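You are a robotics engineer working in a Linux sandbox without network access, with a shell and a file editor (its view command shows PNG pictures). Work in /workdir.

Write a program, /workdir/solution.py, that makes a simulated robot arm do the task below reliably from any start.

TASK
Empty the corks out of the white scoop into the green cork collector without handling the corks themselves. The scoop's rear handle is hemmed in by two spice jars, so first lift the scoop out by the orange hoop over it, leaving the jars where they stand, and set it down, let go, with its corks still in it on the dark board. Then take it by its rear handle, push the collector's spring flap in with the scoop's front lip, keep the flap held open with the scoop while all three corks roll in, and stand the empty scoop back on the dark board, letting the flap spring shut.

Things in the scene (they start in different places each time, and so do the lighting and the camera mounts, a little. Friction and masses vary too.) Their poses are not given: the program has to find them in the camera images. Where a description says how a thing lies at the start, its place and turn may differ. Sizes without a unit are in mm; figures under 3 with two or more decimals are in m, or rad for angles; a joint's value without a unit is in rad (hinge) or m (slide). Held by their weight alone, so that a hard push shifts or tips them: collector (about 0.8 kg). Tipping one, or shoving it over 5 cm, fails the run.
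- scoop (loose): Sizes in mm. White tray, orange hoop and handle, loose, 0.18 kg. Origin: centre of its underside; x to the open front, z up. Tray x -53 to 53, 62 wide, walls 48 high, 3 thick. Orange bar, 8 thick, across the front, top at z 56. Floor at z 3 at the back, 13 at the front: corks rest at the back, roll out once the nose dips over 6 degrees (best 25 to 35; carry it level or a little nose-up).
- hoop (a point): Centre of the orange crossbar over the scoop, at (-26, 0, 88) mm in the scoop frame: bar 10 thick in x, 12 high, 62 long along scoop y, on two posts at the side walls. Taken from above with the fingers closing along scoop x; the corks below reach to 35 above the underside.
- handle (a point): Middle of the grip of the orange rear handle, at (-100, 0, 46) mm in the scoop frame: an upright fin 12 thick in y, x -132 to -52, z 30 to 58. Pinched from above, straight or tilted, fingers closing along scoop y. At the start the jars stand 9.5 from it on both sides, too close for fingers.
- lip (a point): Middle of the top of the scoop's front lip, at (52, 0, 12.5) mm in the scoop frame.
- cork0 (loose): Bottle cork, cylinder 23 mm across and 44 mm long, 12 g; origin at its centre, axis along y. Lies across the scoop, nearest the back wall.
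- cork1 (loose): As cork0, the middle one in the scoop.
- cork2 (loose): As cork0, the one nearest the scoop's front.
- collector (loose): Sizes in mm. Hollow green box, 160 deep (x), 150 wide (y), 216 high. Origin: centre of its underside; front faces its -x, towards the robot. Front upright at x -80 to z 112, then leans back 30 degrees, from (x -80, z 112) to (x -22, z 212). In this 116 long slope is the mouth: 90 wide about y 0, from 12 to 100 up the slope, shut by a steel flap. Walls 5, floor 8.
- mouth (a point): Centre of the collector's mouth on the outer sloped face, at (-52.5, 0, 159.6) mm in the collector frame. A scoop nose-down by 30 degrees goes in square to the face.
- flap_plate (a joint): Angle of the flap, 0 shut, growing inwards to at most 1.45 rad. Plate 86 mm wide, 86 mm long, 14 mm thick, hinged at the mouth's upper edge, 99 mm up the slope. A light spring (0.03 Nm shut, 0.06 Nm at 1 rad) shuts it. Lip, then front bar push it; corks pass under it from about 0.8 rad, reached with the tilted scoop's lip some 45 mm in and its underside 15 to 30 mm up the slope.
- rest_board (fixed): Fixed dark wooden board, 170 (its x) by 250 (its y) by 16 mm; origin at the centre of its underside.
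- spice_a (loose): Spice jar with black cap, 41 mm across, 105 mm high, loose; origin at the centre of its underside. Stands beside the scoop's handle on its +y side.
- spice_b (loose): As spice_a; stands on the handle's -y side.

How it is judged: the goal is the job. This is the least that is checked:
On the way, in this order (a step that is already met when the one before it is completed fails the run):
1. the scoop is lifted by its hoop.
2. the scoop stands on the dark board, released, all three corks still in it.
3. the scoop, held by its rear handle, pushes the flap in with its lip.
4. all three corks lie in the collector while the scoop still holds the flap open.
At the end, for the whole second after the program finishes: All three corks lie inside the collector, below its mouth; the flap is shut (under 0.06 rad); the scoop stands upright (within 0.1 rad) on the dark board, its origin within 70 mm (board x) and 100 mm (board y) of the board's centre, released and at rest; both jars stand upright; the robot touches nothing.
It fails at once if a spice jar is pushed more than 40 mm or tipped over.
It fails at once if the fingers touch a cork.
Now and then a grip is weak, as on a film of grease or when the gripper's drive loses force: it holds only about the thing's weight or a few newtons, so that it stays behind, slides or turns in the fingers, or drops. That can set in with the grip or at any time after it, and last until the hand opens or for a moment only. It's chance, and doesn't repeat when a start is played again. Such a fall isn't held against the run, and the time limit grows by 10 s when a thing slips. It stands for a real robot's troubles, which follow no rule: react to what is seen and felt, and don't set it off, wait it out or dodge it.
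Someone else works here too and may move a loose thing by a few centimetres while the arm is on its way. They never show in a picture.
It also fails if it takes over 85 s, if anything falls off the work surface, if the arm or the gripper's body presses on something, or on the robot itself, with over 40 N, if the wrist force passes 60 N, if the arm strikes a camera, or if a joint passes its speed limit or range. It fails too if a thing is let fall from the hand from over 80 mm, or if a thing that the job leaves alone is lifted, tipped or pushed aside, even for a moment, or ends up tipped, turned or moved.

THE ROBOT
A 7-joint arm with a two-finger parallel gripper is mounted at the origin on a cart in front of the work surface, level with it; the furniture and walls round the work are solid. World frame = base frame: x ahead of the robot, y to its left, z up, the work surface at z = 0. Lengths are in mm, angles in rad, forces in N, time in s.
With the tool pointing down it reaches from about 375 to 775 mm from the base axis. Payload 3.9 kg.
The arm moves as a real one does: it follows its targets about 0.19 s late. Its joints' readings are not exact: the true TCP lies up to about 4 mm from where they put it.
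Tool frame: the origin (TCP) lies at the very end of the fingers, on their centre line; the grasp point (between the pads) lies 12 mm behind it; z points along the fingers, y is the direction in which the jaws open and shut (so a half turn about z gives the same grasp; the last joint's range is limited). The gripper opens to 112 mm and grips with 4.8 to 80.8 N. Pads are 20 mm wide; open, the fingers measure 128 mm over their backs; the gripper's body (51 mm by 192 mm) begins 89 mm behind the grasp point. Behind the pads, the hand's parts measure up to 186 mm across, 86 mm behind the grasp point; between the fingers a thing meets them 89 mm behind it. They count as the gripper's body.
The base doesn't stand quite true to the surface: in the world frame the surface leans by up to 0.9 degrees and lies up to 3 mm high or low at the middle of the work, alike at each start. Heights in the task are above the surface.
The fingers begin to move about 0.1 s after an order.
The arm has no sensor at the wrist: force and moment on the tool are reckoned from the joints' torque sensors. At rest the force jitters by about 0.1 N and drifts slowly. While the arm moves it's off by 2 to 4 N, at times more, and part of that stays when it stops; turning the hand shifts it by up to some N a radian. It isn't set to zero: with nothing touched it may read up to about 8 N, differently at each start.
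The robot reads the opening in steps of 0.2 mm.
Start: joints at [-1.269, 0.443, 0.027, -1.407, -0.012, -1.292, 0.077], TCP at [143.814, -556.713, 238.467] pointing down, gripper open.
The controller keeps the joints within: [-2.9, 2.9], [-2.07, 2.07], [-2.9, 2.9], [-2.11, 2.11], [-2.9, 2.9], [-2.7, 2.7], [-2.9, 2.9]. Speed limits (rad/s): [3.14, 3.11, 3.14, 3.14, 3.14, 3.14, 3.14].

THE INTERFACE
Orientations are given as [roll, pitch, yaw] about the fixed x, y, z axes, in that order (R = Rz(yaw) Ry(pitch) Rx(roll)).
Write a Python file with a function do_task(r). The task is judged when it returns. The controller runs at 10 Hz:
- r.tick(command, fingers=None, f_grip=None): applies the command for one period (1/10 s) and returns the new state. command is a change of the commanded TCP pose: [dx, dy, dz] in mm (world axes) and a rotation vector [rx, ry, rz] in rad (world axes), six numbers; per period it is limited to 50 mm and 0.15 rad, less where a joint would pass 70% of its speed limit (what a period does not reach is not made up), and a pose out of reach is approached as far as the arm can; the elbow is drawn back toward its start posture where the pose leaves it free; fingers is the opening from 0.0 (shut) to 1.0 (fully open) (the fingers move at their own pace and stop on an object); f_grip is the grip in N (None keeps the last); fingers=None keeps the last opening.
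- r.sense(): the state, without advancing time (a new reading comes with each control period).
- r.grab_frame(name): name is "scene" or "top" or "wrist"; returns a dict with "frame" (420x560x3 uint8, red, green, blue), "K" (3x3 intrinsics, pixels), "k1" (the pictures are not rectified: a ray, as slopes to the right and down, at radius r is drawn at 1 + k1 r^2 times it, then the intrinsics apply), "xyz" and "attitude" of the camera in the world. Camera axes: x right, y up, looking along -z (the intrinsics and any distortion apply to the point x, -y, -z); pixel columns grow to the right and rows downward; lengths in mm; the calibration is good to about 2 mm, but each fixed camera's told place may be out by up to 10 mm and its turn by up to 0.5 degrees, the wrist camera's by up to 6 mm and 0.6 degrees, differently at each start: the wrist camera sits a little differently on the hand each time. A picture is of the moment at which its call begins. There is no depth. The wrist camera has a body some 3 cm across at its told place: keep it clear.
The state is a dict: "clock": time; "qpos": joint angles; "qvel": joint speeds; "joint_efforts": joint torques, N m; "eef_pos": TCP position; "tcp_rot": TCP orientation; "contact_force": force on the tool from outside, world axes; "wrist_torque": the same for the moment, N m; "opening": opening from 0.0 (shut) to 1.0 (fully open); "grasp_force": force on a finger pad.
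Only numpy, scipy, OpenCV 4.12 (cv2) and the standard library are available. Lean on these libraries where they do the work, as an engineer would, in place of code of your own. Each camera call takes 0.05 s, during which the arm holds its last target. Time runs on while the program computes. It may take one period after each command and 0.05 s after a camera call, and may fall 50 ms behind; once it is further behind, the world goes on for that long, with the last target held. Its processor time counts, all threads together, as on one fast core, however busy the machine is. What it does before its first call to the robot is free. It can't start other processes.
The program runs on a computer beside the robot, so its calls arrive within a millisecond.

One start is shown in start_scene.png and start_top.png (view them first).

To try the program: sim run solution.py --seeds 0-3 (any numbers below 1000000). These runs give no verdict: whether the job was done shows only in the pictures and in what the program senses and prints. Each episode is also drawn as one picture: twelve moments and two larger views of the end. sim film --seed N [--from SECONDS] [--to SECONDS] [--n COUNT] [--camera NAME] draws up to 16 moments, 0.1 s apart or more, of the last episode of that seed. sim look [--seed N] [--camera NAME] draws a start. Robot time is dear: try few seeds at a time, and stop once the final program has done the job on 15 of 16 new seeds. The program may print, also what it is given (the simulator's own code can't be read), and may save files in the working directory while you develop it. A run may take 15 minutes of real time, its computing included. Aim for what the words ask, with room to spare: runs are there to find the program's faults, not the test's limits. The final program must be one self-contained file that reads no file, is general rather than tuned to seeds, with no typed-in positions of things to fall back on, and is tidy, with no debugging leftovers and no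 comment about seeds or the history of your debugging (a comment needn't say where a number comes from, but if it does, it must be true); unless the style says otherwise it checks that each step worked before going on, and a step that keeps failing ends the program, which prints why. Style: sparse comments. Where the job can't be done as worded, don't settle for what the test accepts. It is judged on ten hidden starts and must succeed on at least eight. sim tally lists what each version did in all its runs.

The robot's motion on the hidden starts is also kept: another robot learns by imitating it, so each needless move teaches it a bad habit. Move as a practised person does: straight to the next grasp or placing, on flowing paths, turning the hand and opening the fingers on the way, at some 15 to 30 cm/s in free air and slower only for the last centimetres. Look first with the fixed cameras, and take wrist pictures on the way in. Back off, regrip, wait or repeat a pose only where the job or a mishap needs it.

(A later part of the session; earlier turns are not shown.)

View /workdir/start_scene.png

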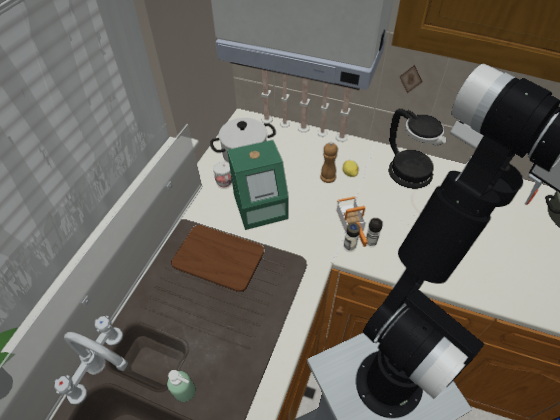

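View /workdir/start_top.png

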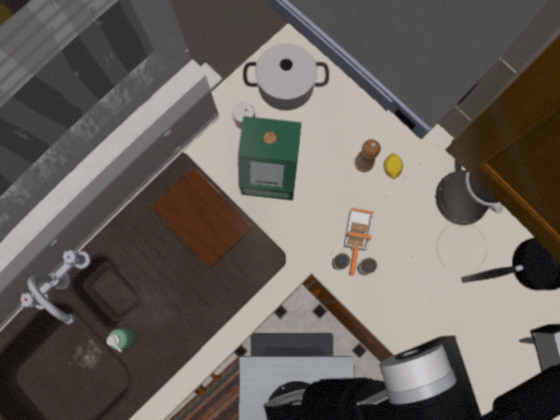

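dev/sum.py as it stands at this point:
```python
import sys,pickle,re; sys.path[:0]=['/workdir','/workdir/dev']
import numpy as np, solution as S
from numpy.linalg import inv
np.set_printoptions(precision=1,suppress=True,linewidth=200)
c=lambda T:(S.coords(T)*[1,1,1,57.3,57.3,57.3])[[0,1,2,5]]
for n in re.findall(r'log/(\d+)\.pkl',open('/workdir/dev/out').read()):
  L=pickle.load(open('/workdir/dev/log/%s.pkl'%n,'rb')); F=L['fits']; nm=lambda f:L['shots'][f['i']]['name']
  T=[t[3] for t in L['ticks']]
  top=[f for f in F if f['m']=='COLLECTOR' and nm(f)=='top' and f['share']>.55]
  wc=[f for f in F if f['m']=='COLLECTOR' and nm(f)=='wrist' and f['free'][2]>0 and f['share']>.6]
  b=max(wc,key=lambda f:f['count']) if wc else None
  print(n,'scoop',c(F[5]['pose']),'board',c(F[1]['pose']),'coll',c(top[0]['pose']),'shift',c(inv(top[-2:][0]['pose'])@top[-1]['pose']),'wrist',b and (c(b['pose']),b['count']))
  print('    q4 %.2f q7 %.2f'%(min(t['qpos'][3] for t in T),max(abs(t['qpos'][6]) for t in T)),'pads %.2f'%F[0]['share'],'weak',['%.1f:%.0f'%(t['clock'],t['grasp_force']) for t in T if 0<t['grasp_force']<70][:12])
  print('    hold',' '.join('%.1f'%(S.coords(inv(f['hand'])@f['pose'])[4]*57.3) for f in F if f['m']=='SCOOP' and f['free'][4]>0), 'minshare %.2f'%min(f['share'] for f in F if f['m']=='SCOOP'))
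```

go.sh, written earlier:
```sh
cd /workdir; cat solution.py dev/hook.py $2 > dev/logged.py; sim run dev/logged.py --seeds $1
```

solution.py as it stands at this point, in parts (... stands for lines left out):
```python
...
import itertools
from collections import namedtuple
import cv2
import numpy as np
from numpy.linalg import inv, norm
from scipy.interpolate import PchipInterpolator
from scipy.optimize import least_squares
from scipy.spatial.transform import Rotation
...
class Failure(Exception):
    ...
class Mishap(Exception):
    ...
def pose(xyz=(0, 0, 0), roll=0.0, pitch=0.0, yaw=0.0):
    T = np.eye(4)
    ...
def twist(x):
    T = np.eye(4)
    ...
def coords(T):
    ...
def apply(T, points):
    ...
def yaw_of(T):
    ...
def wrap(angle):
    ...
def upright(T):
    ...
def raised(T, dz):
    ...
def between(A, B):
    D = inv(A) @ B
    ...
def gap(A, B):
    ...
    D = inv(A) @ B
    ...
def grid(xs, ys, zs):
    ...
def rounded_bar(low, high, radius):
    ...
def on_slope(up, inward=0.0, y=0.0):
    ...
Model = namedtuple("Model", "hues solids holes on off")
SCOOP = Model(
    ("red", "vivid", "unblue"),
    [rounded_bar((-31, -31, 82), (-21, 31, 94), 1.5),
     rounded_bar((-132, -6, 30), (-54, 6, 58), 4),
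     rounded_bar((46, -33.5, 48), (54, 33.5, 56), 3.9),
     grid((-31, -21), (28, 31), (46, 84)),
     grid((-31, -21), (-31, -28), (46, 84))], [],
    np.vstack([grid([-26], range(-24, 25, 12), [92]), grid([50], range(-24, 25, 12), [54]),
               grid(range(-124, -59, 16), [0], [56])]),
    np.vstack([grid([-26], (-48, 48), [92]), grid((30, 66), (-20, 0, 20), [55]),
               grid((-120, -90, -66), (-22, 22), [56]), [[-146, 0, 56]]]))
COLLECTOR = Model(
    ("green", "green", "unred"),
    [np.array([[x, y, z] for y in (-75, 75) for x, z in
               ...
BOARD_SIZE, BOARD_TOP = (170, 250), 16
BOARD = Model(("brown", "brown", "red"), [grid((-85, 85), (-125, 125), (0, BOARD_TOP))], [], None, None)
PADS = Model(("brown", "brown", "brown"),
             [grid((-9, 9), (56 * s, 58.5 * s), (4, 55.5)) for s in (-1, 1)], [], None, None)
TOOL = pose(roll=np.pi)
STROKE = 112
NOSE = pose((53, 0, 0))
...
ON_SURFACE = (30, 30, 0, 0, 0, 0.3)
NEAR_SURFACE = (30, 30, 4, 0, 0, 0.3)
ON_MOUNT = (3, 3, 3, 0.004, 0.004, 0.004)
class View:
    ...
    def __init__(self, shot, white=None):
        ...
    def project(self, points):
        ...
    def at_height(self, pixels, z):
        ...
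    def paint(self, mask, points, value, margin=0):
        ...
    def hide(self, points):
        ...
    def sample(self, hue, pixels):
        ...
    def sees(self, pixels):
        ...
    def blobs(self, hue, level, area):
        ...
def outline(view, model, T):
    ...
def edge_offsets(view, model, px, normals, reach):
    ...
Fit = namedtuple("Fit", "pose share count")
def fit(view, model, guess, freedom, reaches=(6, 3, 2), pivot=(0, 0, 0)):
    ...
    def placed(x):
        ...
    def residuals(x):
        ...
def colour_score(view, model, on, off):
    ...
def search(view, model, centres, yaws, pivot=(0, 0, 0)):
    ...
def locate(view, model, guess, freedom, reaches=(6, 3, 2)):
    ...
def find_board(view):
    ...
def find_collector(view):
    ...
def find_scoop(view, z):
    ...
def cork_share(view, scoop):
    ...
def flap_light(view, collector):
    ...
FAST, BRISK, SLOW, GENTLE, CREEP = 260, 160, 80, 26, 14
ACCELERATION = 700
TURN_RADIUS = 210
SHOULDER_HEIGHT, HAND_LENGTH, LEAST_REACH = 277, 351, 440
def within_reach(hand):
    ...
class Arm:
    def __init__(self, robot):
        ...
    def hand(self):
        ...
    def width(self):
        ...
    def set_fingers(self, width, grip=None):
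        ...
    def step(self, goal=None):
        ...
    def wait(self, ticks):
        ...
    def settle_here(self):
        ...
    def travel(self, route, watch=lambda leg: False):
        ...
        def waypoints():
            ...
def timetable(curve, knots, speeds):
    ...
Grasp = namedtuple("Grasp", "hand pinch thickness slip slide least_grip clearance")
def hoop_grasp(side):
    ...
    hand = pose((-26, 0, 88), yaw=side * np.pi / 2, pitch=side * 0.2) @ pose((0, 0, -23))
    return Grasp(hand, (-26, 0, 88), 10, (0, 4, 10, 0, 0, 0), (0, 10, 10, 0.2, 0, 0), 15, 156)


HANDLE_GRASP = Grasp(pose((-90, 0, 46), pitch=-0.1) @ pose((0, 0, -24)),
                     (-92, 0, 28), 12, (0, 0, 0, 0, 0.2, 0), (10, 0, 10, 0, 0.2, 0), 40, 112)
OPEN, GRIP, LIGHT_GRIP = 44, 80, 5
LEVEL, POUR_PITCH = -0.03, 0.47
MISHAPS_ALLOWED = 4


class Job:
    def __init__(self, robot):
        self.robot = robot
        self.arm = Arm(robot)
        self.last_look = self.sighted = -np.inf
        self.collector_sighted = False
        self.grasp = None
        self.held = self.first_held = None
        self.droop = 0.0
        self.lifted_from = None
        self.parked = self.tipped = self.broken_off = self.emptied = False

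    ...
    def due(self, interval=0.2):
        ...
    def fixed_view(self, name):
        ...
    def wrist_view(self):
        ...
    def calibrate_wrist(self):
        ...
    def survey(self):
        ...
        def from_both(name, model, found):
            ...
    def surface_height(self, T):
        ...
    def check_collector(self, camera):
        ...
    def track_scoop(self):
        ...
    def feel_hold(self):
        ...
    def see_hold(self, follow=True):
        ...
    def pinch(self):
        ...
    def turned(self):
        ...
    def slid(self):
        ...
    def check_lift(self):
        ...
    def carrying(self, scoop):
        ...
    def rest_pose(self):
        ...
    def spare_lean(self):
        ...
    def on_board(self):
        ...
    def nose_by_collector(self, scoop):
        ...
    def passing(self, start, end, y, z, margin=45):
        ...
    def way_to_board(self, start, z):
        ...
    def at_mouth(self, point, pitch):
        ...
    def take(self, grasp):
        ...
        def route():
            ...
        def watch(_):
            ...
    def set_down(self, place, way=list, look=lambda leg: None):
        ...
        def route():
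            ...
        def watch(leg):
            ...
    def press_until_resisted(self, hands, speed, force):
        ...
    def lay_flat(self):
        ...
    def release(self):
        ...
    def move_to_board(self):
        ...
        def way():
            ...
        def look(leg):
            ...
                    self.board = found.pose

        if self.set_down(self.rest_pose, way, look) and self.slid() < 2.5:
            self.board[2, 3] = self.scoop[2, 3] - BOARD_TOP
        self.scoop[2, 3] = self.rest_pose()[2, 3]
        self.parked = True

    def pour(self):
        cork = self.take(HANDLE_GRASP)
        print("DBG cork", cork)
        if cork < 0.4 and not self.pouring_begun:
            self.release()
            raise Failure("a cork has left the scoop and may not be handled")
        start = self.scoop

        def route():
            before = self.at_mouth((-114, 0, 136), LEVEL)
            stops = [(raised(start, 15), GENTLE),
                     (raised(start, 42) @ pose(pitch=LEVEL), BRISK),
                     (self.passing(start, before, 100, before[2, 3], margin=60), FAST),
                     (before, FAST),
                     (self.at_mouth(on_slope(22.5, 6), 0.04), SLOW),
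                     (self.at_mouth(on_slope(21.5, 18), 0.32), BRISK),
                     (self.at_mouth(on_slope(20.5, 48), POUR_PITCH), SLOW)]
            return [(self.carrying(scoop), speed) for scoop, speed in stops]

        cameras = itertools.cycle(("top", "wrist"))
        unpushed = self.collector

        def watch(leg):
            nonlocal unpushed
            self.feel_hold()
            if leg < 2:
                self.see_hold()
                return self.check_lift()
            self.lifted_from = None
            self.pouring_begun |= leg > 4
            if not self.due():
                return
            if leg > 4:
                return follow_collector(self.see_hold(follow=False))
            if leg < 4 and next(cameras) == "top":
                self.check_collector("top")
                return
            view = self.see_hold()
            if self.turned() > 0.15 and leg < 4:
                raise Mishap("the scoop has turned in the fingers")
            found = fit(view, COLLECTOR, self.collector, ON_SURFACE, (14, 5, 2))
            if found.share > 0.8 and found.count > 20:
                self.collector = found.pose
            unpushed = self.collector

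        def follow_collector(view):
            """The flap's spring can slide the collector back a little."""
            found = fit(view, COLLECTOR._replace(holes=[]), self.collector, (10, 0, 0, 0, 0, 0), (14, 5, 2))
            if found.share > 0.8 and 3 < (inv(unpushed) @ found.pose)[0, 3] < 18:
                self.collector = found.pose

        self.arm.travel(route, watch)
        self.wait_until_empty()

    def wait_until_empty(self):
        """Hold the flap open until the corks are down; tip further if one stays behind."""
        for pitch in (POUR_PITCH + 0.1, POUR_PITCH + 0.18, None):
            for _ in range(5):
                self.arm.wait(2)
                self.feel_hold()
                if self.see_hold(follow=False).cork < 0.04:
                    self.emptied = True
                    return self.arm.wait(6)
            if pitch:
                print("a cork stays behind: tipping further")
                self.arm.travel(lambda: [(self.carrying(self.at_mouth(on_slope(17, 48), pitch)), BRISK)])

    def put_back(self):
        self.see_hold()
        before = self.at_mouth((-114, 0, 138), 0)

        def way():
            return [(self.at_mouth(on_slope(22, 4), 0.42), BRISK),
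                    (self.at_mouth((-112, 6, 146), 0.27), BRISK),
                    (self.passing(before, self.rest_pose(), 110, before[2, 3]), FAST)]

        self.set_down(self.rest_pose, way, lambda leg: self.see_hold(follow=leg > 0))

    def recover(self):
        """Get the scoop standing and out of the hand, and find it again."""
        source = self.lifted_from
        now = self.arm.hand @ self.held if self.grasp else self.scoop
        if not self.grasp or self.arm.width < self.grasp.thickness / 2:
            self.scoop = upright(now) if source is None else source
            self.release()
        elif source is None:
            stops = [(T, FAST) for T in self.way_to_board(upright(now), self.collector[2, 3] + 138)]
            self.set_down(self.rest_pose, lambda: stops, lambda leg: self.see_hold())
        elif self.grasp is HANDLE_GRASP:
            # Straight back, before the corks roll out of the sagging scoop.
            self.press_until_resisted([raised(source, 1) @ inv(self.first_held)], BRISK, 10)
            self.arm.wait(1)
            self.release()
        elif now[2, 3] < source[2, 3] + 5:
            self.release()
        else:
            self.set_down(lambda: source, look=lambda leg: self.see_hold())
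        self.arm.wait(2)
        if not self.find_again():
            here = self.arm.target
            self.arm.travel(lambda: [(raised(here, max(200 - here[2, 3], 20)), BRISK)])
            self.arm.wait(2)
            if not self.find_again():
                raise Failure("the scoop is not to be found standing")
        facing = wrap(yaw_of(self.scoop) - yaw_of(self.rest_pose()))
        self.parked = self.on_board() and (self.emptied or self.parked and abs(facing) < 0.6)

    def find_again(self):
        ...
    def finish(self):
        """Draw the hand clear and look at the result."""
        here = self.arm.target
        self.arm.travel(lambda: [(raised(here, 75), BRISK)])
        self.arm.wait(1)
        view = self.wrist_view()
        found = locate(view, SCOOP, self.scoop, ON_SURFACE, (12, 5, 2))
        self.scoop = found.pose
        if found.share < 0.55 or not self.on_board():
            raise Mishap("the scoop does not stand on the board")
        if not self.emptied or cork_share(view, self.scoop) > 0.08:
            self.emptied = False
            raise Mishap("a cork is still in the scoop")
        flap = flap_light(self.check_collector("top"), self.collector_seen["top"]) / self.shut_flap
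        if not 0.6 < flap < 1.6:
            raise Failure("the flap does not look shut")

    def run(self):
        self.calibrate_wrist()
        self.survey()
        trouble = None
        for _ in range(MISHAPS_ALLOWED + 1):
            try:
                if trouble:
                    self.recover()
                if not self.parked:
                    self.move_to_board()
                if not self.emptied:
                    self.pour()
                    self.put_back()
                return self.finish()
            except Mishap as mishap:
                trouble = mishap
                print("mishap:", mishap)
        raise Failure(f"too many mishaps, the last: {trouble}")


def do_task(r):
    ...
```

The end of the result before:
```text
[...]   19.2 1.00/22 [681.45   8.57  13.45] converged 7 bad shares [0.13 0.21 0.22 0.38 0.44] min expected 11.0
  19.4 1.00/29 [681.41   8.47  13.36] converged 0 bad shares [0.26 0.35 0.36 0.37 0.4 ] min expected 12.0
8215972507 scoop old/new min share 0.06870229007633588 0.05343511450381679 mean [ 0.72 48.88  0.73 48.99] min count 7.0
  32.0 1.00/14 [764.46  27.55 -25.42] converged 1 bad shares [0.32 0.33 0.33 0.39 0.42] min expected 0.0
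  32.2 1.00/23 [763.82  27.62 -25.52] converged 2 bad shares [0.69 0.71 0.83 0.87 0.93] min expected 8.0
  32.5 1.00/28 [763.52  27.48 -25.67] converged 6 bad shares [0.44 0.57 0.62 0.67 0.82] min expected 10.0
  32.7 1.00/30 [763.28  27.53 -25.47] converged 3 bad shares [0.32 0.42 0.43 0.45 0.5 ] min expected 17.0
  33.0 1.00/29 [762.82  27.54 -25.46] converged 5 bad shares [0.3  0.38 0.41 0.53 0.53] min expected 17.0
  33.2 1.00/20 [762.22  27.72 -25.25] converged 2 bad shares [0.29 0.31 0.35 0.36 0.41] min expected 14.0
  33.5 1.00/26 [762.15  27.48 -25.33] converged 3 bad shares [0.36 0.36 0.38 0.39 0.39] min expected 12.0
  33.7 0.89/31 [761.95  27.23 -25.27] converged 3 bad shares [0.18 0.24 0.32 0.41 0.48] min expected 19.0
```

```bash
cd /workdir && cat > dev/ed.py <<'E'
s=open('solution.py').read()
def rep(a,b):
    global s
    assert s.count(a)==1,(s.count(a),a)
    s=s.replace(a,b)
a=s.index("    def pour(self):"); b=s.index("    def wait_until_empty")
s=s[:a]+'''    def pour(self):
        if self.take(HANDLE_GRASP) < FULL_TRAY and not self.tipped:
            self.release()
            raise Failure("a cork has left the scoop and may not be handled")
        start = self.scoop

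        def lift():
            before = self.at_mouth(*WAY_IN[0][:2])
            return [(raised(start, 15), GENTLE),
                    (raised(start, 42) @ pose(pitch=LEVEL), BRISK),
                    (self.passing(start, before, 100, before[2, 3], margin=60), FAST)]

        for lead, least_share in ((lift, 0.7), (list, 0.55), (list, 0.4)):
            if self.enter(lead, least_share):
                return self.wait_until_empty()
        raise Mishap("the scoop does not get into the mouth")

    def enter(self, lead, least_share):
        """Follow lead() and WAY_IN; back out, giving False, if the mouth is not where it was."""
        first, stage = len(lead()), 0
        forces = [self.arm.state["contact_force"]]
        cameras = itertools.cycle(("top", "wrist"))
        unpushed = self.collector

        def route():
            stops = lead() + [(self.at_mouth(point, pitch), speed) for point, pitch, speed in WAY_IN]
            return [(self.carrying(scoop), speed) for scoop, speed in stops]

        def watch(leg):
            nonlocal stage
            stage = leg - first
            self.feel_hold()
            if stage < -1:
                self.see_hold()
                return self.check_lift()
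            self.lifted_from = None
            self.tipped |= coords(self.arm.hand @ self.held)[4] > 0.1
            force = self.arm.state["contact_force"]
            if stage < TOUCH:
                forces.append(force)
            elif norm(np.subtract(force, np.median(forces[-5:], axis=0))) > 13:
                return True
            if not self.due(0.1 if stage in (TOUCH, TIP) else 0.2):
                return False
            if stage < TOUCH and next(cameras) == "top":
                self.check_collector("top")
                return False
            view = self.see_hold(follow=stage < TIP)
            if stage < TOUCH and self.turned() > 0.15:
                raise Mishap("the scoop has turned in the fingers")
            return collector_lost(view)

        def collector_lost(view):
            nonlocal unpushed
            found = fit(view, COLLECTOR._replace(holes=[]), self.collector, ON_SURFACE, (14, 5, 2))
            in_sight = self.nose_by_collector(view.hand @ self.held)[0] > -100
            jumped = self.collector_sighted and gap(found.pose, self.collector) > 12
            if stage in (TOUCH, TIP) and in_sight and (found.share < least_share or jumped):
                return True
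            if found.share > 0.8 and found.count > 20:
                if stage < TIP:
                    self.collector = unpushed = found.pose
                    self.collector_sighted = True
                elif 3 < (inv(unpushed) @ found.pose)[0, 3] < 18:
                    # The flap's spring can slide the collector back a little.
                    self.collector = found.pose
            return False

        if not self.arm.travel(route, watch):
            return True
        print("the mouth is not where it was: backing out")
        way_out = [self.at_mouth(point, pitch) for point, pitch, _ in WAY_IN[TOUCH:stage][::-1]]
        way_out.append(self.at_mouth((-130, 0, 138), LEVEL))
        self.arm.travel(lambda: [(self.carrying(scoop), BRISK) for scoop in way_out])
        self.arm.wait(1)
        self.broken_off |= self.tipped
        self.collector_sighted = False
        self.check_collector("top")
        return False

'''+s[b:]
rep('''LEVEL, POUR_PITCH = -0.03, 0.47
''','''LEVEL, POUR_PITCH = -0.03, 0.47
FULL_TRAY = 0.45

# The scoop's nose in the collector frame, its pitch and its speed, stage by stage.
WAY_IN = [((-114, 0, 136), LEVEL, FAST),
          (on_slope(22.5, 6), 0.04, SLOW),
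          (on_slope(21.5, 18), 0.32, BRISK),
          (on_slope(20.5, 48), POUR_PITCH, SLOW)]
TOUCH, TIP = 1, 2
''')
rep('''        facing = wrap(''','''        if self.broken_off:
            self.emptied = cork_share(self.wrist_view(), self.scoop) < 0.04
        facing = wrap(''')
rep('''            raise Failure("the flap does not look shut")
''','''            raise Failure("the flap does not look shut")
        if self.broken_off:
            raise Failure("the scoop is empty and put back, but a cork may lie outside: a pour was broken off")
''')
rep('''                trouble = mishap
''','''                trouble = mishap
                self.broken_off |= self.tipped and not self.emptied
''')
rep("FULL_TRAY = 0.45","FULL_TRAY = 0.42")
open('solution.py','w').write(s)
E
python3 dev/ed.py && python3 -m pyflakes solution.py 2>&1 | head; sh dev/go.sh 13 | tee dev/out; sh dev/go.sh 11 | tee -a dev/out; python3 dev/sum.py
```

```text
seed 13: ran (24.7 s, 0.5 s of it while the program computed)
  peaks (forces smoothed over 0.04 s; joint_speed as a share of its limit): {'wrist_N': 22.5, 'joint_speed': 0.43}; upsets: ['collector was moved 32 mm at 14.4 s']
  printed:
    14.6 the mouth is not where it was: backing out
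    15.6 the collector has been moved
    23.2 done: the scoop is emptied and back on the board
    /workdir/dev/log/8773710496.pkl
seed 13 drawn, picture: /workdir/pics/film_40_13.png
1 run
seed 11: ran (22.04 s, 0.44 s of it while the program computed)
  peaks (forces smoothed over 0.04 s; joint_speed as a share of its limit): {'wrist_N': 14.05, 'joint_speed': 0.46}
  printed:
    20.6 done: the scoop is emptied and back on the board
    /workdir/dev/log/8848416846.pkl
seed 11 drawn, picture: /workdir/pics/film_41_11.png
1 run
8773710496 scoop [ 554.6 -204.7    0.   -11.3] board [488.1 356.6   0.  103.3] coll [749.4  68.4   0.   -8.3] shift [-0.1  0.   0.  -0. ] wrist None
    q4 -1.99 q7 2.31 pads 1.00 weak []
    hold 5.7 5.9 5.9 5.9 5.9 5.9 5.9 5.9 5.9 5.9 5.9 5.9 5.5 5.9 5.9 5.9 5.9 5.9 5.9 5.9 5.9 5.8 6.0 8.3 9.5 9.7 8.8 9.7 9.4 9.4 9.4 9.3 9.3 9.3 9.3 9.3 minshare 0.75
8848416846 scoop [ 482.3 -209.8    0.   -26.8] board [433.2 270.2   0.  107.6] coll [677.2  26.4   0.  -15.7] shift [ 0.  -0.1  0.   0. ] wrist None
    q4 -2.06 q7 2.20 pads 1.00 weak []
    hold 5.9 6.3 6.3 6.3 6.3 6.3 6.3 6.3 6.3 6.3 6.3 6.3 6.3 6.3 6.3 6.3 6.0 6.4 9.1 8.7 8.7 10.5 9.9 9.9 10.6 10.0 9.9 10.6 10.0 10.0 10.6 10.0 10.0 11.0 10.5 10.5 10.5 10.5 10.5 10.5 10.5 minshare 0.00
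```

```bash
cd /workdir && python3 dev/show.py 8773710496 ft 14 18.8 | grep -v SCOOP; python3 dev/show.py 8848416846 f 13 22; sim film --seed 13 --from 14.2 --to 19.5 --n 16 --camera scene
```

View /workdir/pics/film_40_13.png

```text
49 14.11 wrist COLLE 1.00 18 [737.   67.8   0.7   0.    0.   -7.1] 
50 14.26 wrist COLLE 1.00 22 [736.5  67.6   0.7   0.    0.   -7.5] 
51 14.41 wrist COLLE 1.00 25 [736.3  67.5   0.7   0.    0.   -7.6] 
52 14.56 wrist COLLE 0.07 2 [725.2  61.5   0.7   0.    0.   -8. ] 
53 15.51 top COLLE 0.26 24 [760.3  90.4   0.    0.    0.  -12.2] 
53 15.51 top COLLE 0.98 92 [748.3  37.2   0.    0.    0.  -14.6] 
54 15.81 top COLLE 0.98 92 [748.4  37.2   0.    0.    0.  -14.7] 
55 16.06 wrist COLLE 0.00 0 [731.4  30.7   0.3   0.    0.  -14.7] 
56 16.21 wrist COLLE 1.00 16 [736.1  34.9   0.3   0.    0.  -16. ] 
57 16.36 wrist COLLE 1.00 21 [736.1  36.4   0.3   0.    0.  -13.8] 
58 16.51 wrist COLLE 1.00 23 [735.8  36.2   0.3   0.    0.  -14. ] 
59 16.66 wrist COLLE 1.00 28 [735.6  36.2   0.3   0.    0.  -14. ] 
60 16.81 wrist COLLE 1.00 29 [735.4  36.2   0.3   0.    0.  -14. ] 
61 16.96 wrist COLLE 1.00 28 [735.3  36.2   0.3   0.    0.  -13.9] 
62 17.11 wrist COLLE 1.00 28 [734.9  36.3   0.3   0.    0.  -13.8] 
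63 17.36 wrist COLLE 1.00 21 [734.2  36.4   0.3   0.    0.  -13.6] 
64 17.61 wrist COLLE 1.00 26 [734.1  36.1   0.3   0.    0.  -13.6] 
65 17.86 wrist COLLE 0.94 30 [734.   35.9   0.3   0.    0.  -13.7] 
14.11 [11.6 -1.6  0.4] 0.01 [484.2  98.6 157.5] [ 0.4  1.8 -1.3] w11.4 g80 q4 -1.88 [ 1.3  5.4 -2.7]
14.26 [11.5 -1.3  0.4] 0.01 [495.5  93.1 156.7] [ 0.3  1.  -1.7] w11.4 g80 q4 -1.84 [ 0.6  4.6 -2.5]
14.41 [13.   0.3  0.6] 0.02 [506.9  93.  156.4] [ 1.6  4.  -2.3] w11.4 g80 q4 -1.80 [ 1.6  3.5 -6.1]
14.56 [10.9 -0.4  2.1] 0.04 [518.6  93.1 156.8] [ 0.   2.7 -1.7] w11.4 g80 q4 -1.75 [ 2.1  3.  -2.4]
14.71 [-1.6  0.8 -1.1] 0.01 [530.5  93.  158.2] [ 0.3  0.6 -1.3] w11.4 g80 q4 -1.69 [1.4 2.1 0.2]
14.81 [-6.4  1.9 -0.4] 0.02 [533.1  92.7 157.3] [-1.2  0.1 -0.5] w11.4 g80 q4 -1.68 [ 1.1  7.1 -0. ]
14.91 [-13.    2.9  -0.2] 0.03 [531.3  94.  155.3] [ 1.   1.1 -2.2] w11.4 g80 q4 -1.69 [-0.7  1.8 -3.5]
15.01 [-15.4   2.3  -0.1] 0.02 [522.9  97.7 153.3] [ 0.2  1.6 -1.9] w11.4 g80 q4 -1.73 [ 1.2  3.7 -2.1]
15.11 [-15.8   1.4  -0. ] 0.01 [510.8 100.1 153.8] [ 2.   1.8 -1.2] w11.4 g80 q4 -1.78 [ 1.2  4.4 -3.1]
15.21 [-12.3   0.6  -0. ] 0.00 [496.5 102.2 154.4] [ 0.8  3.7 -2.3] w11.4 g80 q4 -1.82 [ 1.5  3.3 -5.6]
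15.31 [-5.   0.1 -0. ] 0.00 [482.8 103.7 154.8] [ 0.4  1.  -1.6] w11.4 g80 q4 -1.87 [ 1.2  5.1 -1.6]
15.41 [-0.6  0.  -0. ] 0.00 [473.2 104.2 155.2] [ 0.4  2.6 -0.9] w11.4 g80 q4 -1.89 [ 1.8  6.5 -3.9]
15.51 [0. 0. 0.] 0.00 [468.5 103.8 155.9] [-0.4  2.7 -0.9] w11.4 g80 q4 -1.91 [ 1.6  6.3 -4. ]
15.71 [ 1.1 -0.7 -0.3] 0.02 [465.9 103.4 156.5] [-0.3  1.6 -2. ] w11.4 g80 q4 -1.92 [ 1.2  4.6 -2.4]
15.81 [ 3.8 -2.  -0.9] 0.05 [466.  103.  156.7] [ 0.8  1.8 -2. ] w11.4 g80 q4 -1.92 [ 1.5  4.2 -2.4]
15.96 [11.4 -4.6 -1.1] 0.06 [467.7 100.7 157.5] [-2.   2.7 -2. ] w11.4 g80 q4 -1.92 [ 1.5  5.9 -3.7]
16.06 [ 7.7 -2.5  0.1] 0.00 [475.4  99.8 157.7] [ 0.6  0.8 -2.6] w11.4 g80 q4 -1.90 [ 0.6  2.7 -1.6]
16.21 [11.4 -3.1  0.3] 0.01 [485.8  97.2 155.7] [-0.4  2.8 -1.9] w11.4 g80 q4 -1.87 [ 2.8  5.4 -2.4]
16.36 [11.3 -2.8  0.5] 0.01 [496.6  90.3 155.6] [-0.2  1.9 -1.2] w11.4 g80 q4 -1.83 [ 1.7  5.4 -3.3]
16.51 [12.9 -1.3  0.6] 0.02 [507.9  87.  155.8] [ 0.5  3.1 -1.7] w11.4 g80 q4 -1.79 [ 1.9  4.3 -4.5]
16.66 [11.  -1.6  1.1] 0.03 [520.1  85.6 156.2] [ 1.7  3.  -0.1] w11.4 g80 q4 -1.75 [ 2.5  5.9 -4.7]
16.81 [ 8.8 -1.6  8.9] 0.08 [531.3  83.9 157.3] [-0.1  4.  -2.8] w11.4 g80 q4 -1.69 [ 1.6  3.4 -5.7]
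16.96 [ 5.4 -1.1 12.5] 0.09 [541.   82.6 163.2] [ 2.   1.5 -1.2] w11.4 g80 q4 -1.60 [ 1.5  4.2 -2.8]
17.11 [ 6.8 -1.5  9. ] 0.09 [548.4  81.4 173.3] [ 1.7  2.2 -2.3] w11.4 g80 q4 -1.49 [ 0.4  1.4 -3.9]
17.26 [ 7.2 -1.7  1.5] 0.05 [555.6  80.  182.8] [-0.   3.5 -1.1] w11.4 g80 q4 -1.36 [-0.   0.7 -4.6]
17.36 [ 5.5 -1.3  0.6] 0.03 [559.7  78.7 186.5] [-1.9  3.5  0.7] w11.4 g80 q4 -1.29 [ 0.9  4.8 -3.9]
17.51 [ 9.  -2.2  0.7] 0.04 [567.3  76.7 188.2] [-0.1  2.8  0.3] w11.4 g80 q4 -1.21 [ 1.2  5.5 -3.3]
17.61 [ 6.3 -1.6  0.3] 0.02 [572.3  75.6 189.9] [-1.2  2.  -0.5] w11.4 g80 q4 -1.16 [ 0.2  4.7 -2.7]
17.76 [ 8.8 -2.2  0.2] 0.03 [581.6  74.9 189.9] [ 0.4  1.  -1.6] w11.4 g80 q4 -1.08 [ 0.1  3.7 -1.7]
17.86 [ 0.9 -0.2  0. ] 0.00 [587.2  73.9 190.7] [-0.9  2.7 -0.1] w11.4 g80 q4 -1.03 [-0.7  2.  -3.4]
18.01 [0. 0. 0.] 0.00 [593.4  71.9 189.8] [0.  1.7 1.9] w11.4 g80 q4 -0.99 [ 0.3 -0.1 -1.9]
18.11 [0. 0. 0.] 0.00 [594.2  71.5 190.3] [0.4 2.3 1.1] w11.4 g80 q4 -0.98 [ 0.4  1.  -2.6]
18.26 [0. 0. 0.] 0.00 [594.3  71.5 191.1] [-0.3  1.7 -0.4] w11.4 g80 q4 -0.98 [ 0.   1.6 -2. ]
18.36 [0. 0. 0.] 0.00 [594.3  71.5 191.1] [-0.6  2.1 -0.5] w11.4 g80 q4 -0.98 [-0.   1.8 -2.3]
18.46 [0. 0. 0.] 0.00 [594.5  71.4 191.1] [-0.7  2.  -0.3] w11.4 g80 q4 -0.98 [ 0.1  1.9 -2.1]
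18.56 [0. 0. 0.] 0.00 [594.7  71.4 191. ] [-0.9  2.  -0.3] w11.4 g80 q4 -0.98 [ 0.   1.7 -2.1]
18.66 [0. 0. 0.] 0.00 [594.9  71.2 190.9] [-0.6  2.1 -0.4] w11.4 g80 q4 -0.98 [-0.   1.9 -2.4]
18.76 [0. 0. 0.] 0.00 [595.1  71.3 190.8] [-0.4  1.7 -0.4] w11.4 g80 q4 -0.98 [-0.   1.6 -2. ]
46 13.22 wrist SCOOP 0.82 47 [515.5 128.1 133.4   0.1  -1.8  -7.5] [ 86.2   0.4 -31.9   0.1   6.3   0.4]
46 13.22 wrist COLLE 1.00 15 [694.6  30.3  -1.6   0.    0.  -15.5] 
47 13.37 wrist SCOOP 0.86 49 [522.   95.8 137.1   0.3  -2.1 -12.8] [ 86.2   0.4 -31.9   0.1   6.3   0.4]
47 13.37 wrist COLLE 1.00 12 [693.8  31.   -1.6   0.    0.  -15.2] 
48 13.52 wrist SCOOP 0.84 48 [529.7  79.2 136.1   0.2  -1.9 -15. ] [ 86.2   0.4 -31.9   0.1   6.3   0.4]
48 13.52 wrist COLLE 1.00 21 [693.8  30.4  -1.6   0.    0.  -16.4] 
49 13.67 wrist SCOOP 0.84 48 [539.7  70.5 134.3   0.1  -1.3 -15.7] [ 86.2   0.4 -31.9   0.1   6.3   0.4]
49 13.67 wrist COLLE 1.00 26 [693.7  31.7  -1.6   0.    0.  -15.4] 
50 13.82 wrist SCOOP 0.84 48 [552.6  64.4 133.2  -0.1  -0.7 -16.2] [ 86.2   0.4 -31.9   0.1   6.3   0.4]
50 13.82 wrist COLLE 1.00 26 [693.5  32.2  -1.6   0.    0.  -15.3] 
51 13.97 wrist SCOOP 0.84 48 [564.9  63.4 131.7  -0.1   0.3 -16. ] [ 86.2   0.4 -31.9   0.1   6.3   0.4]
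51 13.97 wrist COLLE 1.00 30 [693.2  32.3  -1.6   0.    0.  -15.4] 
52 14.12 wrist SCOOP 0.84 48 [575.5  61.7 130.5  -0.1   1.6 -15.8] [ 86.2   0.4 -31.8   0.1   6.3   0.4]
52 14.12 wrist COLLE 1.00 31 [692.7  32.2  -1.6   0.    0.  -15.4] 
53 14.27 wrist SCOOP 0.82 47 [583.4  60.1 131.   -0.2   4.7 -15.7] [ 86.2   0.4 -31.9   0.1   6.3   0.4]
53 14.27 wrist COLLE 1.00 30 [692.2  32.3  -1.6   0.    0.  -15.3] 
54 14.42 wrist SCOOP 0.84 48 [588.   59.  133.8  -0.2   9.3 -15.7] [ 86.2   0.4 -31.9   0.1   6.3   0.4]
54 14.42 wrist COLLE 1.00 31 [691.6  32.4  -1.6   0.    0.  -15.2] 
55 14.67 wrist SCOOP 0.71 41 [593.7  57.6 136.9  -0.2  16.9 -15.7] [ 86.4   0.4 -31.4   0.1   6.    0.4]
55 14.67 wrist COLLE 1.00 23 [691.4  32.5  -1.6   0.    0.  -15. ] 
56 14.92 wrist SCOOP 0.85 51 [601.5  55.4 133.5  -0.2  22.2 -15.6] [ 86.1   0.4 -32.1   0.1   6.4   0.4]
56 14.92 wrist COLLE 0.97 28 [691.6  32.2  -1.6   0.    0.  -14.9] 
57 15.17 wrist SCOOP 0.65 48 [610.4  53.8 127.   -0.   28.2 -15.6] [ 84.2   0.4 -36.2   0.1   9.1   0.4]
57 15.17 wrist SCOOP 0.64 48 [611.5  53.5 127.8  -0.   27.8 -15.6] [ 85.    0.4 -35.1   0.1   8.7   0.4]
57 15.17 wrist SCOOP 0.64 48 [611.5  53.5 127.8  -0.   27.8 -15.6] [ 84.9   0.4 -35.1   0.1   8.7   0.4]
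57 15.17 wrist COLLE 0.89 31 [690.7  32.1  -1.6   0.    0.  -15.1] 
58 15.42 wrist SCOOP 0.64 48 [615.   53.7 123.4   0.2  31.  -15.4] [ 83.2   0.4 -38.2   0.1  10.5   0.4]
58 15.42 wrist SCOOP 0.72 52 [616.3  53.3 124.1   0.2  30.4 -15.4] [ 84.2   0.4 -37.    0.1   9.9   0.4]
58 15.42 wrist SCOOP 0.71 51 [616.3  53.3 124.1   0.2  30.4 -15.4] [ 84.2   0.4 -37.    0.1   9.9   0.4]
59 16.12 wrist SCOOP 0.62 47 [616.   53.5 123.6   0.   31.2 -15.4] [ 83.1   0.4 -38.5   0.1  10.6   0.4]
59 16.12 wrist SCOOP 0.68 51 [617.4  53.1 124.3   0.   30.6 -15.4] [ 84.2   0.4 -37.3   0.1  10.    0.4]
59 16.12 wrist SCOOP 0.68 51 [617.5  53.1 124.4   0.   30.5 -15.4] [ 84.2   0.4 -37.1   0.1   9.9   0.4]
60 16.32 wrist SCOOP 0.62 47 [616.2  53.4 123.4   0.   31.2 -15.4] [ 83.1   0.4 -38.5   0.1  10.6   0.4]
60 16.32 wrist SCOOP 0.70 51 [617.6  53.1 124.1   0.   30.6 -15.4] [ 84.1   0.4 -37.3   0.1  10.    0.4]
60 16.32 wrist SCOOP 0.69 51 [617.6  53.1 124.    0.   30.6 -15.4] [ 84.1   0.4 -37.3   0.1  10.    0.4]
61 16.57 wrist SCOOP 0.63 48 [607.8  53.5 128.   -0.1  30.6 -15.5] [ 83.1   0.4 -38.4   0.1  10.6   0.4]
61 16.57 wrist SCOOP 0.68 51 [609.1  53.1 128.5  -0.1  30.  -15.5] [ 84.1   0.4 -37.6   0.1  10.    0.4]
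61 16.57 wrist SCOOP 0.68 51 [609.1  53.1 128.5  -0.1  30.  -15.5] [ 84.1   0.4 -37.6   0.1  10.    0.4]
62 16.79 wrist SCOOP 0.81 63 [592.9  57.2 145.4  -0.1  28.6 -15.4] [ 82.7   0.4 -39.1   0.1  11.    0.4]
63 17.04 wrist SCOOP 0.85 64 [569.7  65.7 153.6  -0.1  24.1 -15.6] [ 83.2   0.4 -38.3   0.1  10.5   0.4]
64 17.29 wrist SCOOP 0.84 63 [543.2  78.4 160.2  -0.1  18.6 -15.5] [ 83.1   0.4 -38.3   0.1  10.5   0.4]
65 17.54 wrist SCOOP 0.84 63 [527.  107.9 160.2  -0.2  10.  -11.7] [ 83.1   0.4 -38.3   0.1  10.5   0.4]
66 17.79 wrist SCOOP 0.84 63 [516.7 152.6 147.5  -0.1   2.5  -3.5] [ 83.1   0.4 -38.3   0.1  10.5   0.4]
67 18.04 wrist SCOOP 0.84 63 [509.1 209.7 124.2   0.2   0.4   5.7] [ 83.2   0.4 -38.3   0.1  10.5   0.4]
68 18.29 wrist SCOOP 0.84 63 [501.6 263.6  85.6   0.1   1.2  14.2] [ 83.1   0.4 -38.3   0.1  10.5   0.4]
69 18.54 wrist SCOOP 0.83 62 [495.1 289.7  48.7   0.2   1.9  18.1] [ 83.1   0.4 -38.3   0.1  10.5   0.4]
70 20.49 wrist SCOOP 0.90 94 [494.3 289.6  18.3   0.    0.   18.7] [  72.9   -0.2 -103.5    0.2    8.4    0.5]
71 20.54 top COLLE 1.00 92 [677.1  26.4   0.    0.    0.  -15.7] 
picture: /workdir/pics/part_2_13.png
```

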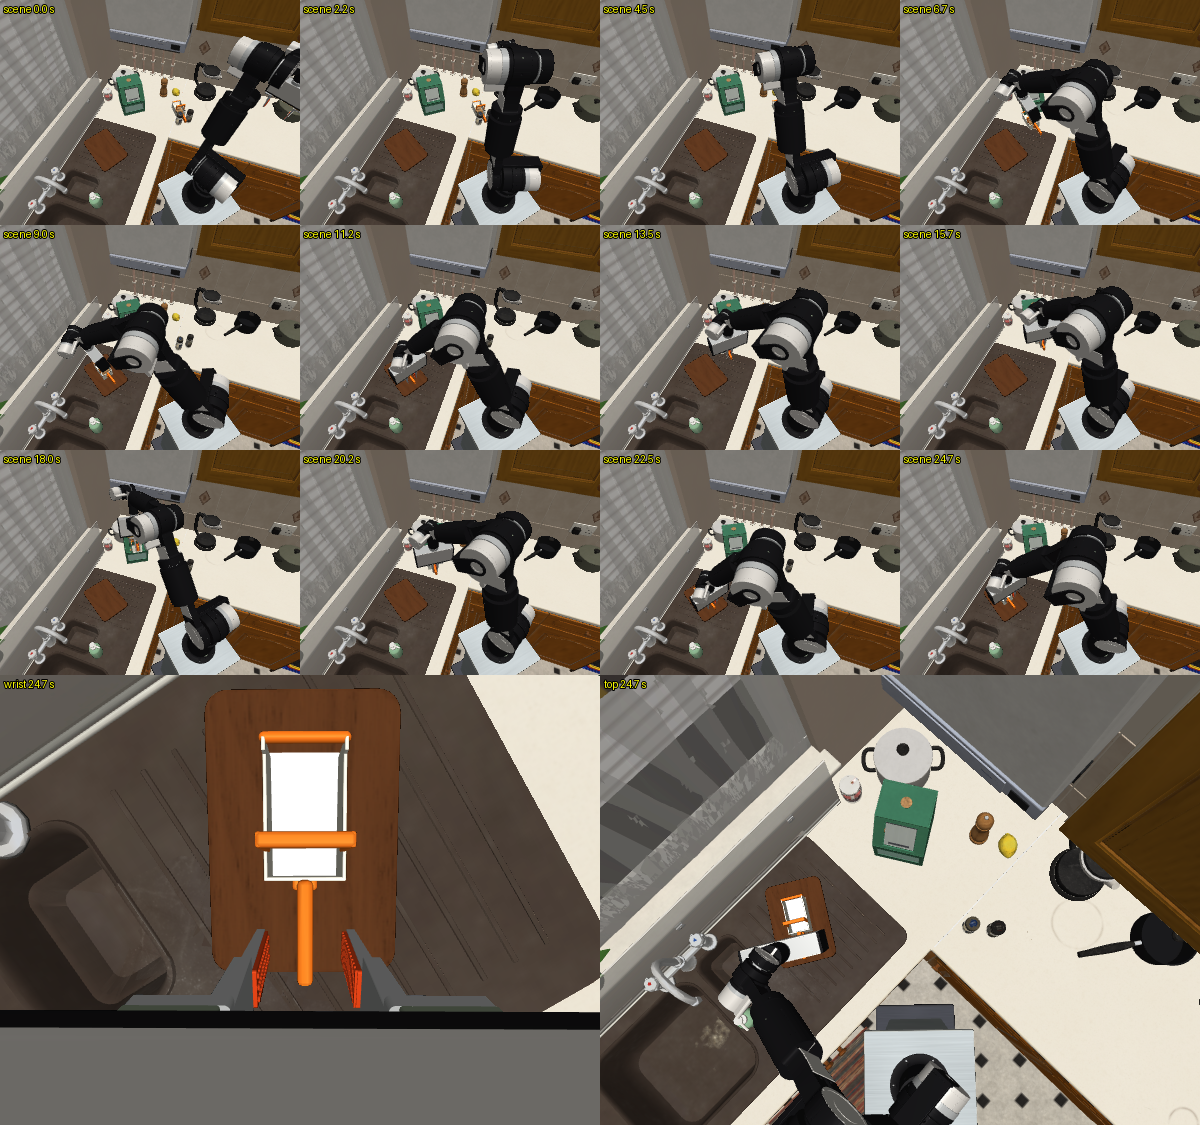

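```bash
cd /workdir && cat > dev/fE.py <<'E'

_ts=Job.track_scoop; _st={}
def _track(s):
    k=s.parked
    if _st.get(k) is True: return _ts(s)
    off=pose((-22,-18,0),yaw=.2) if not k else pose((15,28,0),yaw=-.2)
    if k in _st:
        if s.arm.hand[2,3]-s.scoop[2,3]<(125 if not k else 80):
            _st[k]=True; print('INJECT move'); return _ts(s)
        s.scoop=_st[k]
    _ts(s); _st[k]=s.scoop; s.scoop=s.scoop@off
Job.track_scoop=_track
E
cat dev/fA.py; sh dev/go.sh 15 dev/fE.py | tee dev/out; sh dev/go.sh 16 dev/fA.py | tee -a dev/out; python3 dev/sum.py
```

```text

_t=_Rec.tick; _F=dict(n=0,closed=False,k=0,on=False)
def _tick(s,c,f=None,g=None):
    cl=f is not None and f<0.01
    if cl and not _F['closed']: _F['n']+=1; _F['k']=0
    if not cl: _F['on']=False
    _F['closed']=cl; _F['k']+=1; n,k=_F['n'],_F['k']; p=s.r.sense()['eef_pos']; fake=False
    if cl and n==2: g=4.8; fake=True
    st=dict(_t(s,c,f,g))
    if fake and st['grasp_force']>1: st['grasp_force']=80.
    return st
_Rec.tick=_tick
seed 15: stopped at 3.60 s: the force at the wrist passed 60 N (3.6 s, 0.27 s of it while the program computed)
  peaks (forces smoothed over 0.04 s; joint_speed as a share of its limit): {'wrist_N': 63.79, 'joint_speed': 0.29}
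  printed:
    3.5 INJECT move
    3.6 the scoop has been moved
    /workdir/dev/log/9006291035.pkl
seed 15 drawn, picture: /workdir/pics/film_42_15.png
1 run
seed 16: ran (26.64 s, 0.49 s of it while the program computed)
  peaks (forces smoothed over 0.04 s; joint_speed as a share of its limit): {'wrist_N': 19.09, 'joint_speed': 0.48}; upsets: ['collector was moved 20 mm at 16.4 s']
  printed:
    12.0 mishap: the grip gives way
    16.5 the mouth is not where it was: backing out
    17.4 the collector has been moved
    25.1 done: the scoop is emptied and back on the board
    /workdir/dev/log/9080024809.pkl
seed 16 drawn, picture: /workdir/pics/film_43_16.png
1 run
9006291035 scoop [ 497.3 -150.1    0.     0.8] board [476.4 304.2   0.  115.2] coll [697.6  71.9   0.  -15.4] shift [0. 0. 0. 0.] wrist None
    q4 -2.00 q7 1.50 pads 1.00 weak []
    hold  minshare 0.13
9080024809 scoop [ 428.8 -222.8    0.   -15.1] board [537.1 286.6   0.  132.5] coll [689.5  13.3   0.   -5. ] shift [-0.1 -0.   0.  -0. ] wrist None
    q4 -2.03 q7 1.83 pads 1.00 weak ['11.3:5', '11.5:5', '11.6:5', '11.8:5', '11.9:5', '12.1:5', '12.2:5', '12.3:5', '12.4:5', '12.5:5']
    hold 5.7 6.1 6.2 7.2 5.8 6.0 6.2 6.2 6.2 6.2 6.2 6.1 6.2 6.2 6.2 6.2 6.2 6.2 6.2 6.2 6.2 6.2 6.2 6.2 6.2 6.2 6.2 7.3 9.9 9.9 9.5 10.1 10.1 10.0 10.0 10.0 10.0 10.2 10.1 10.1 10.1 9.6 14.7 minshare 0.57
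```

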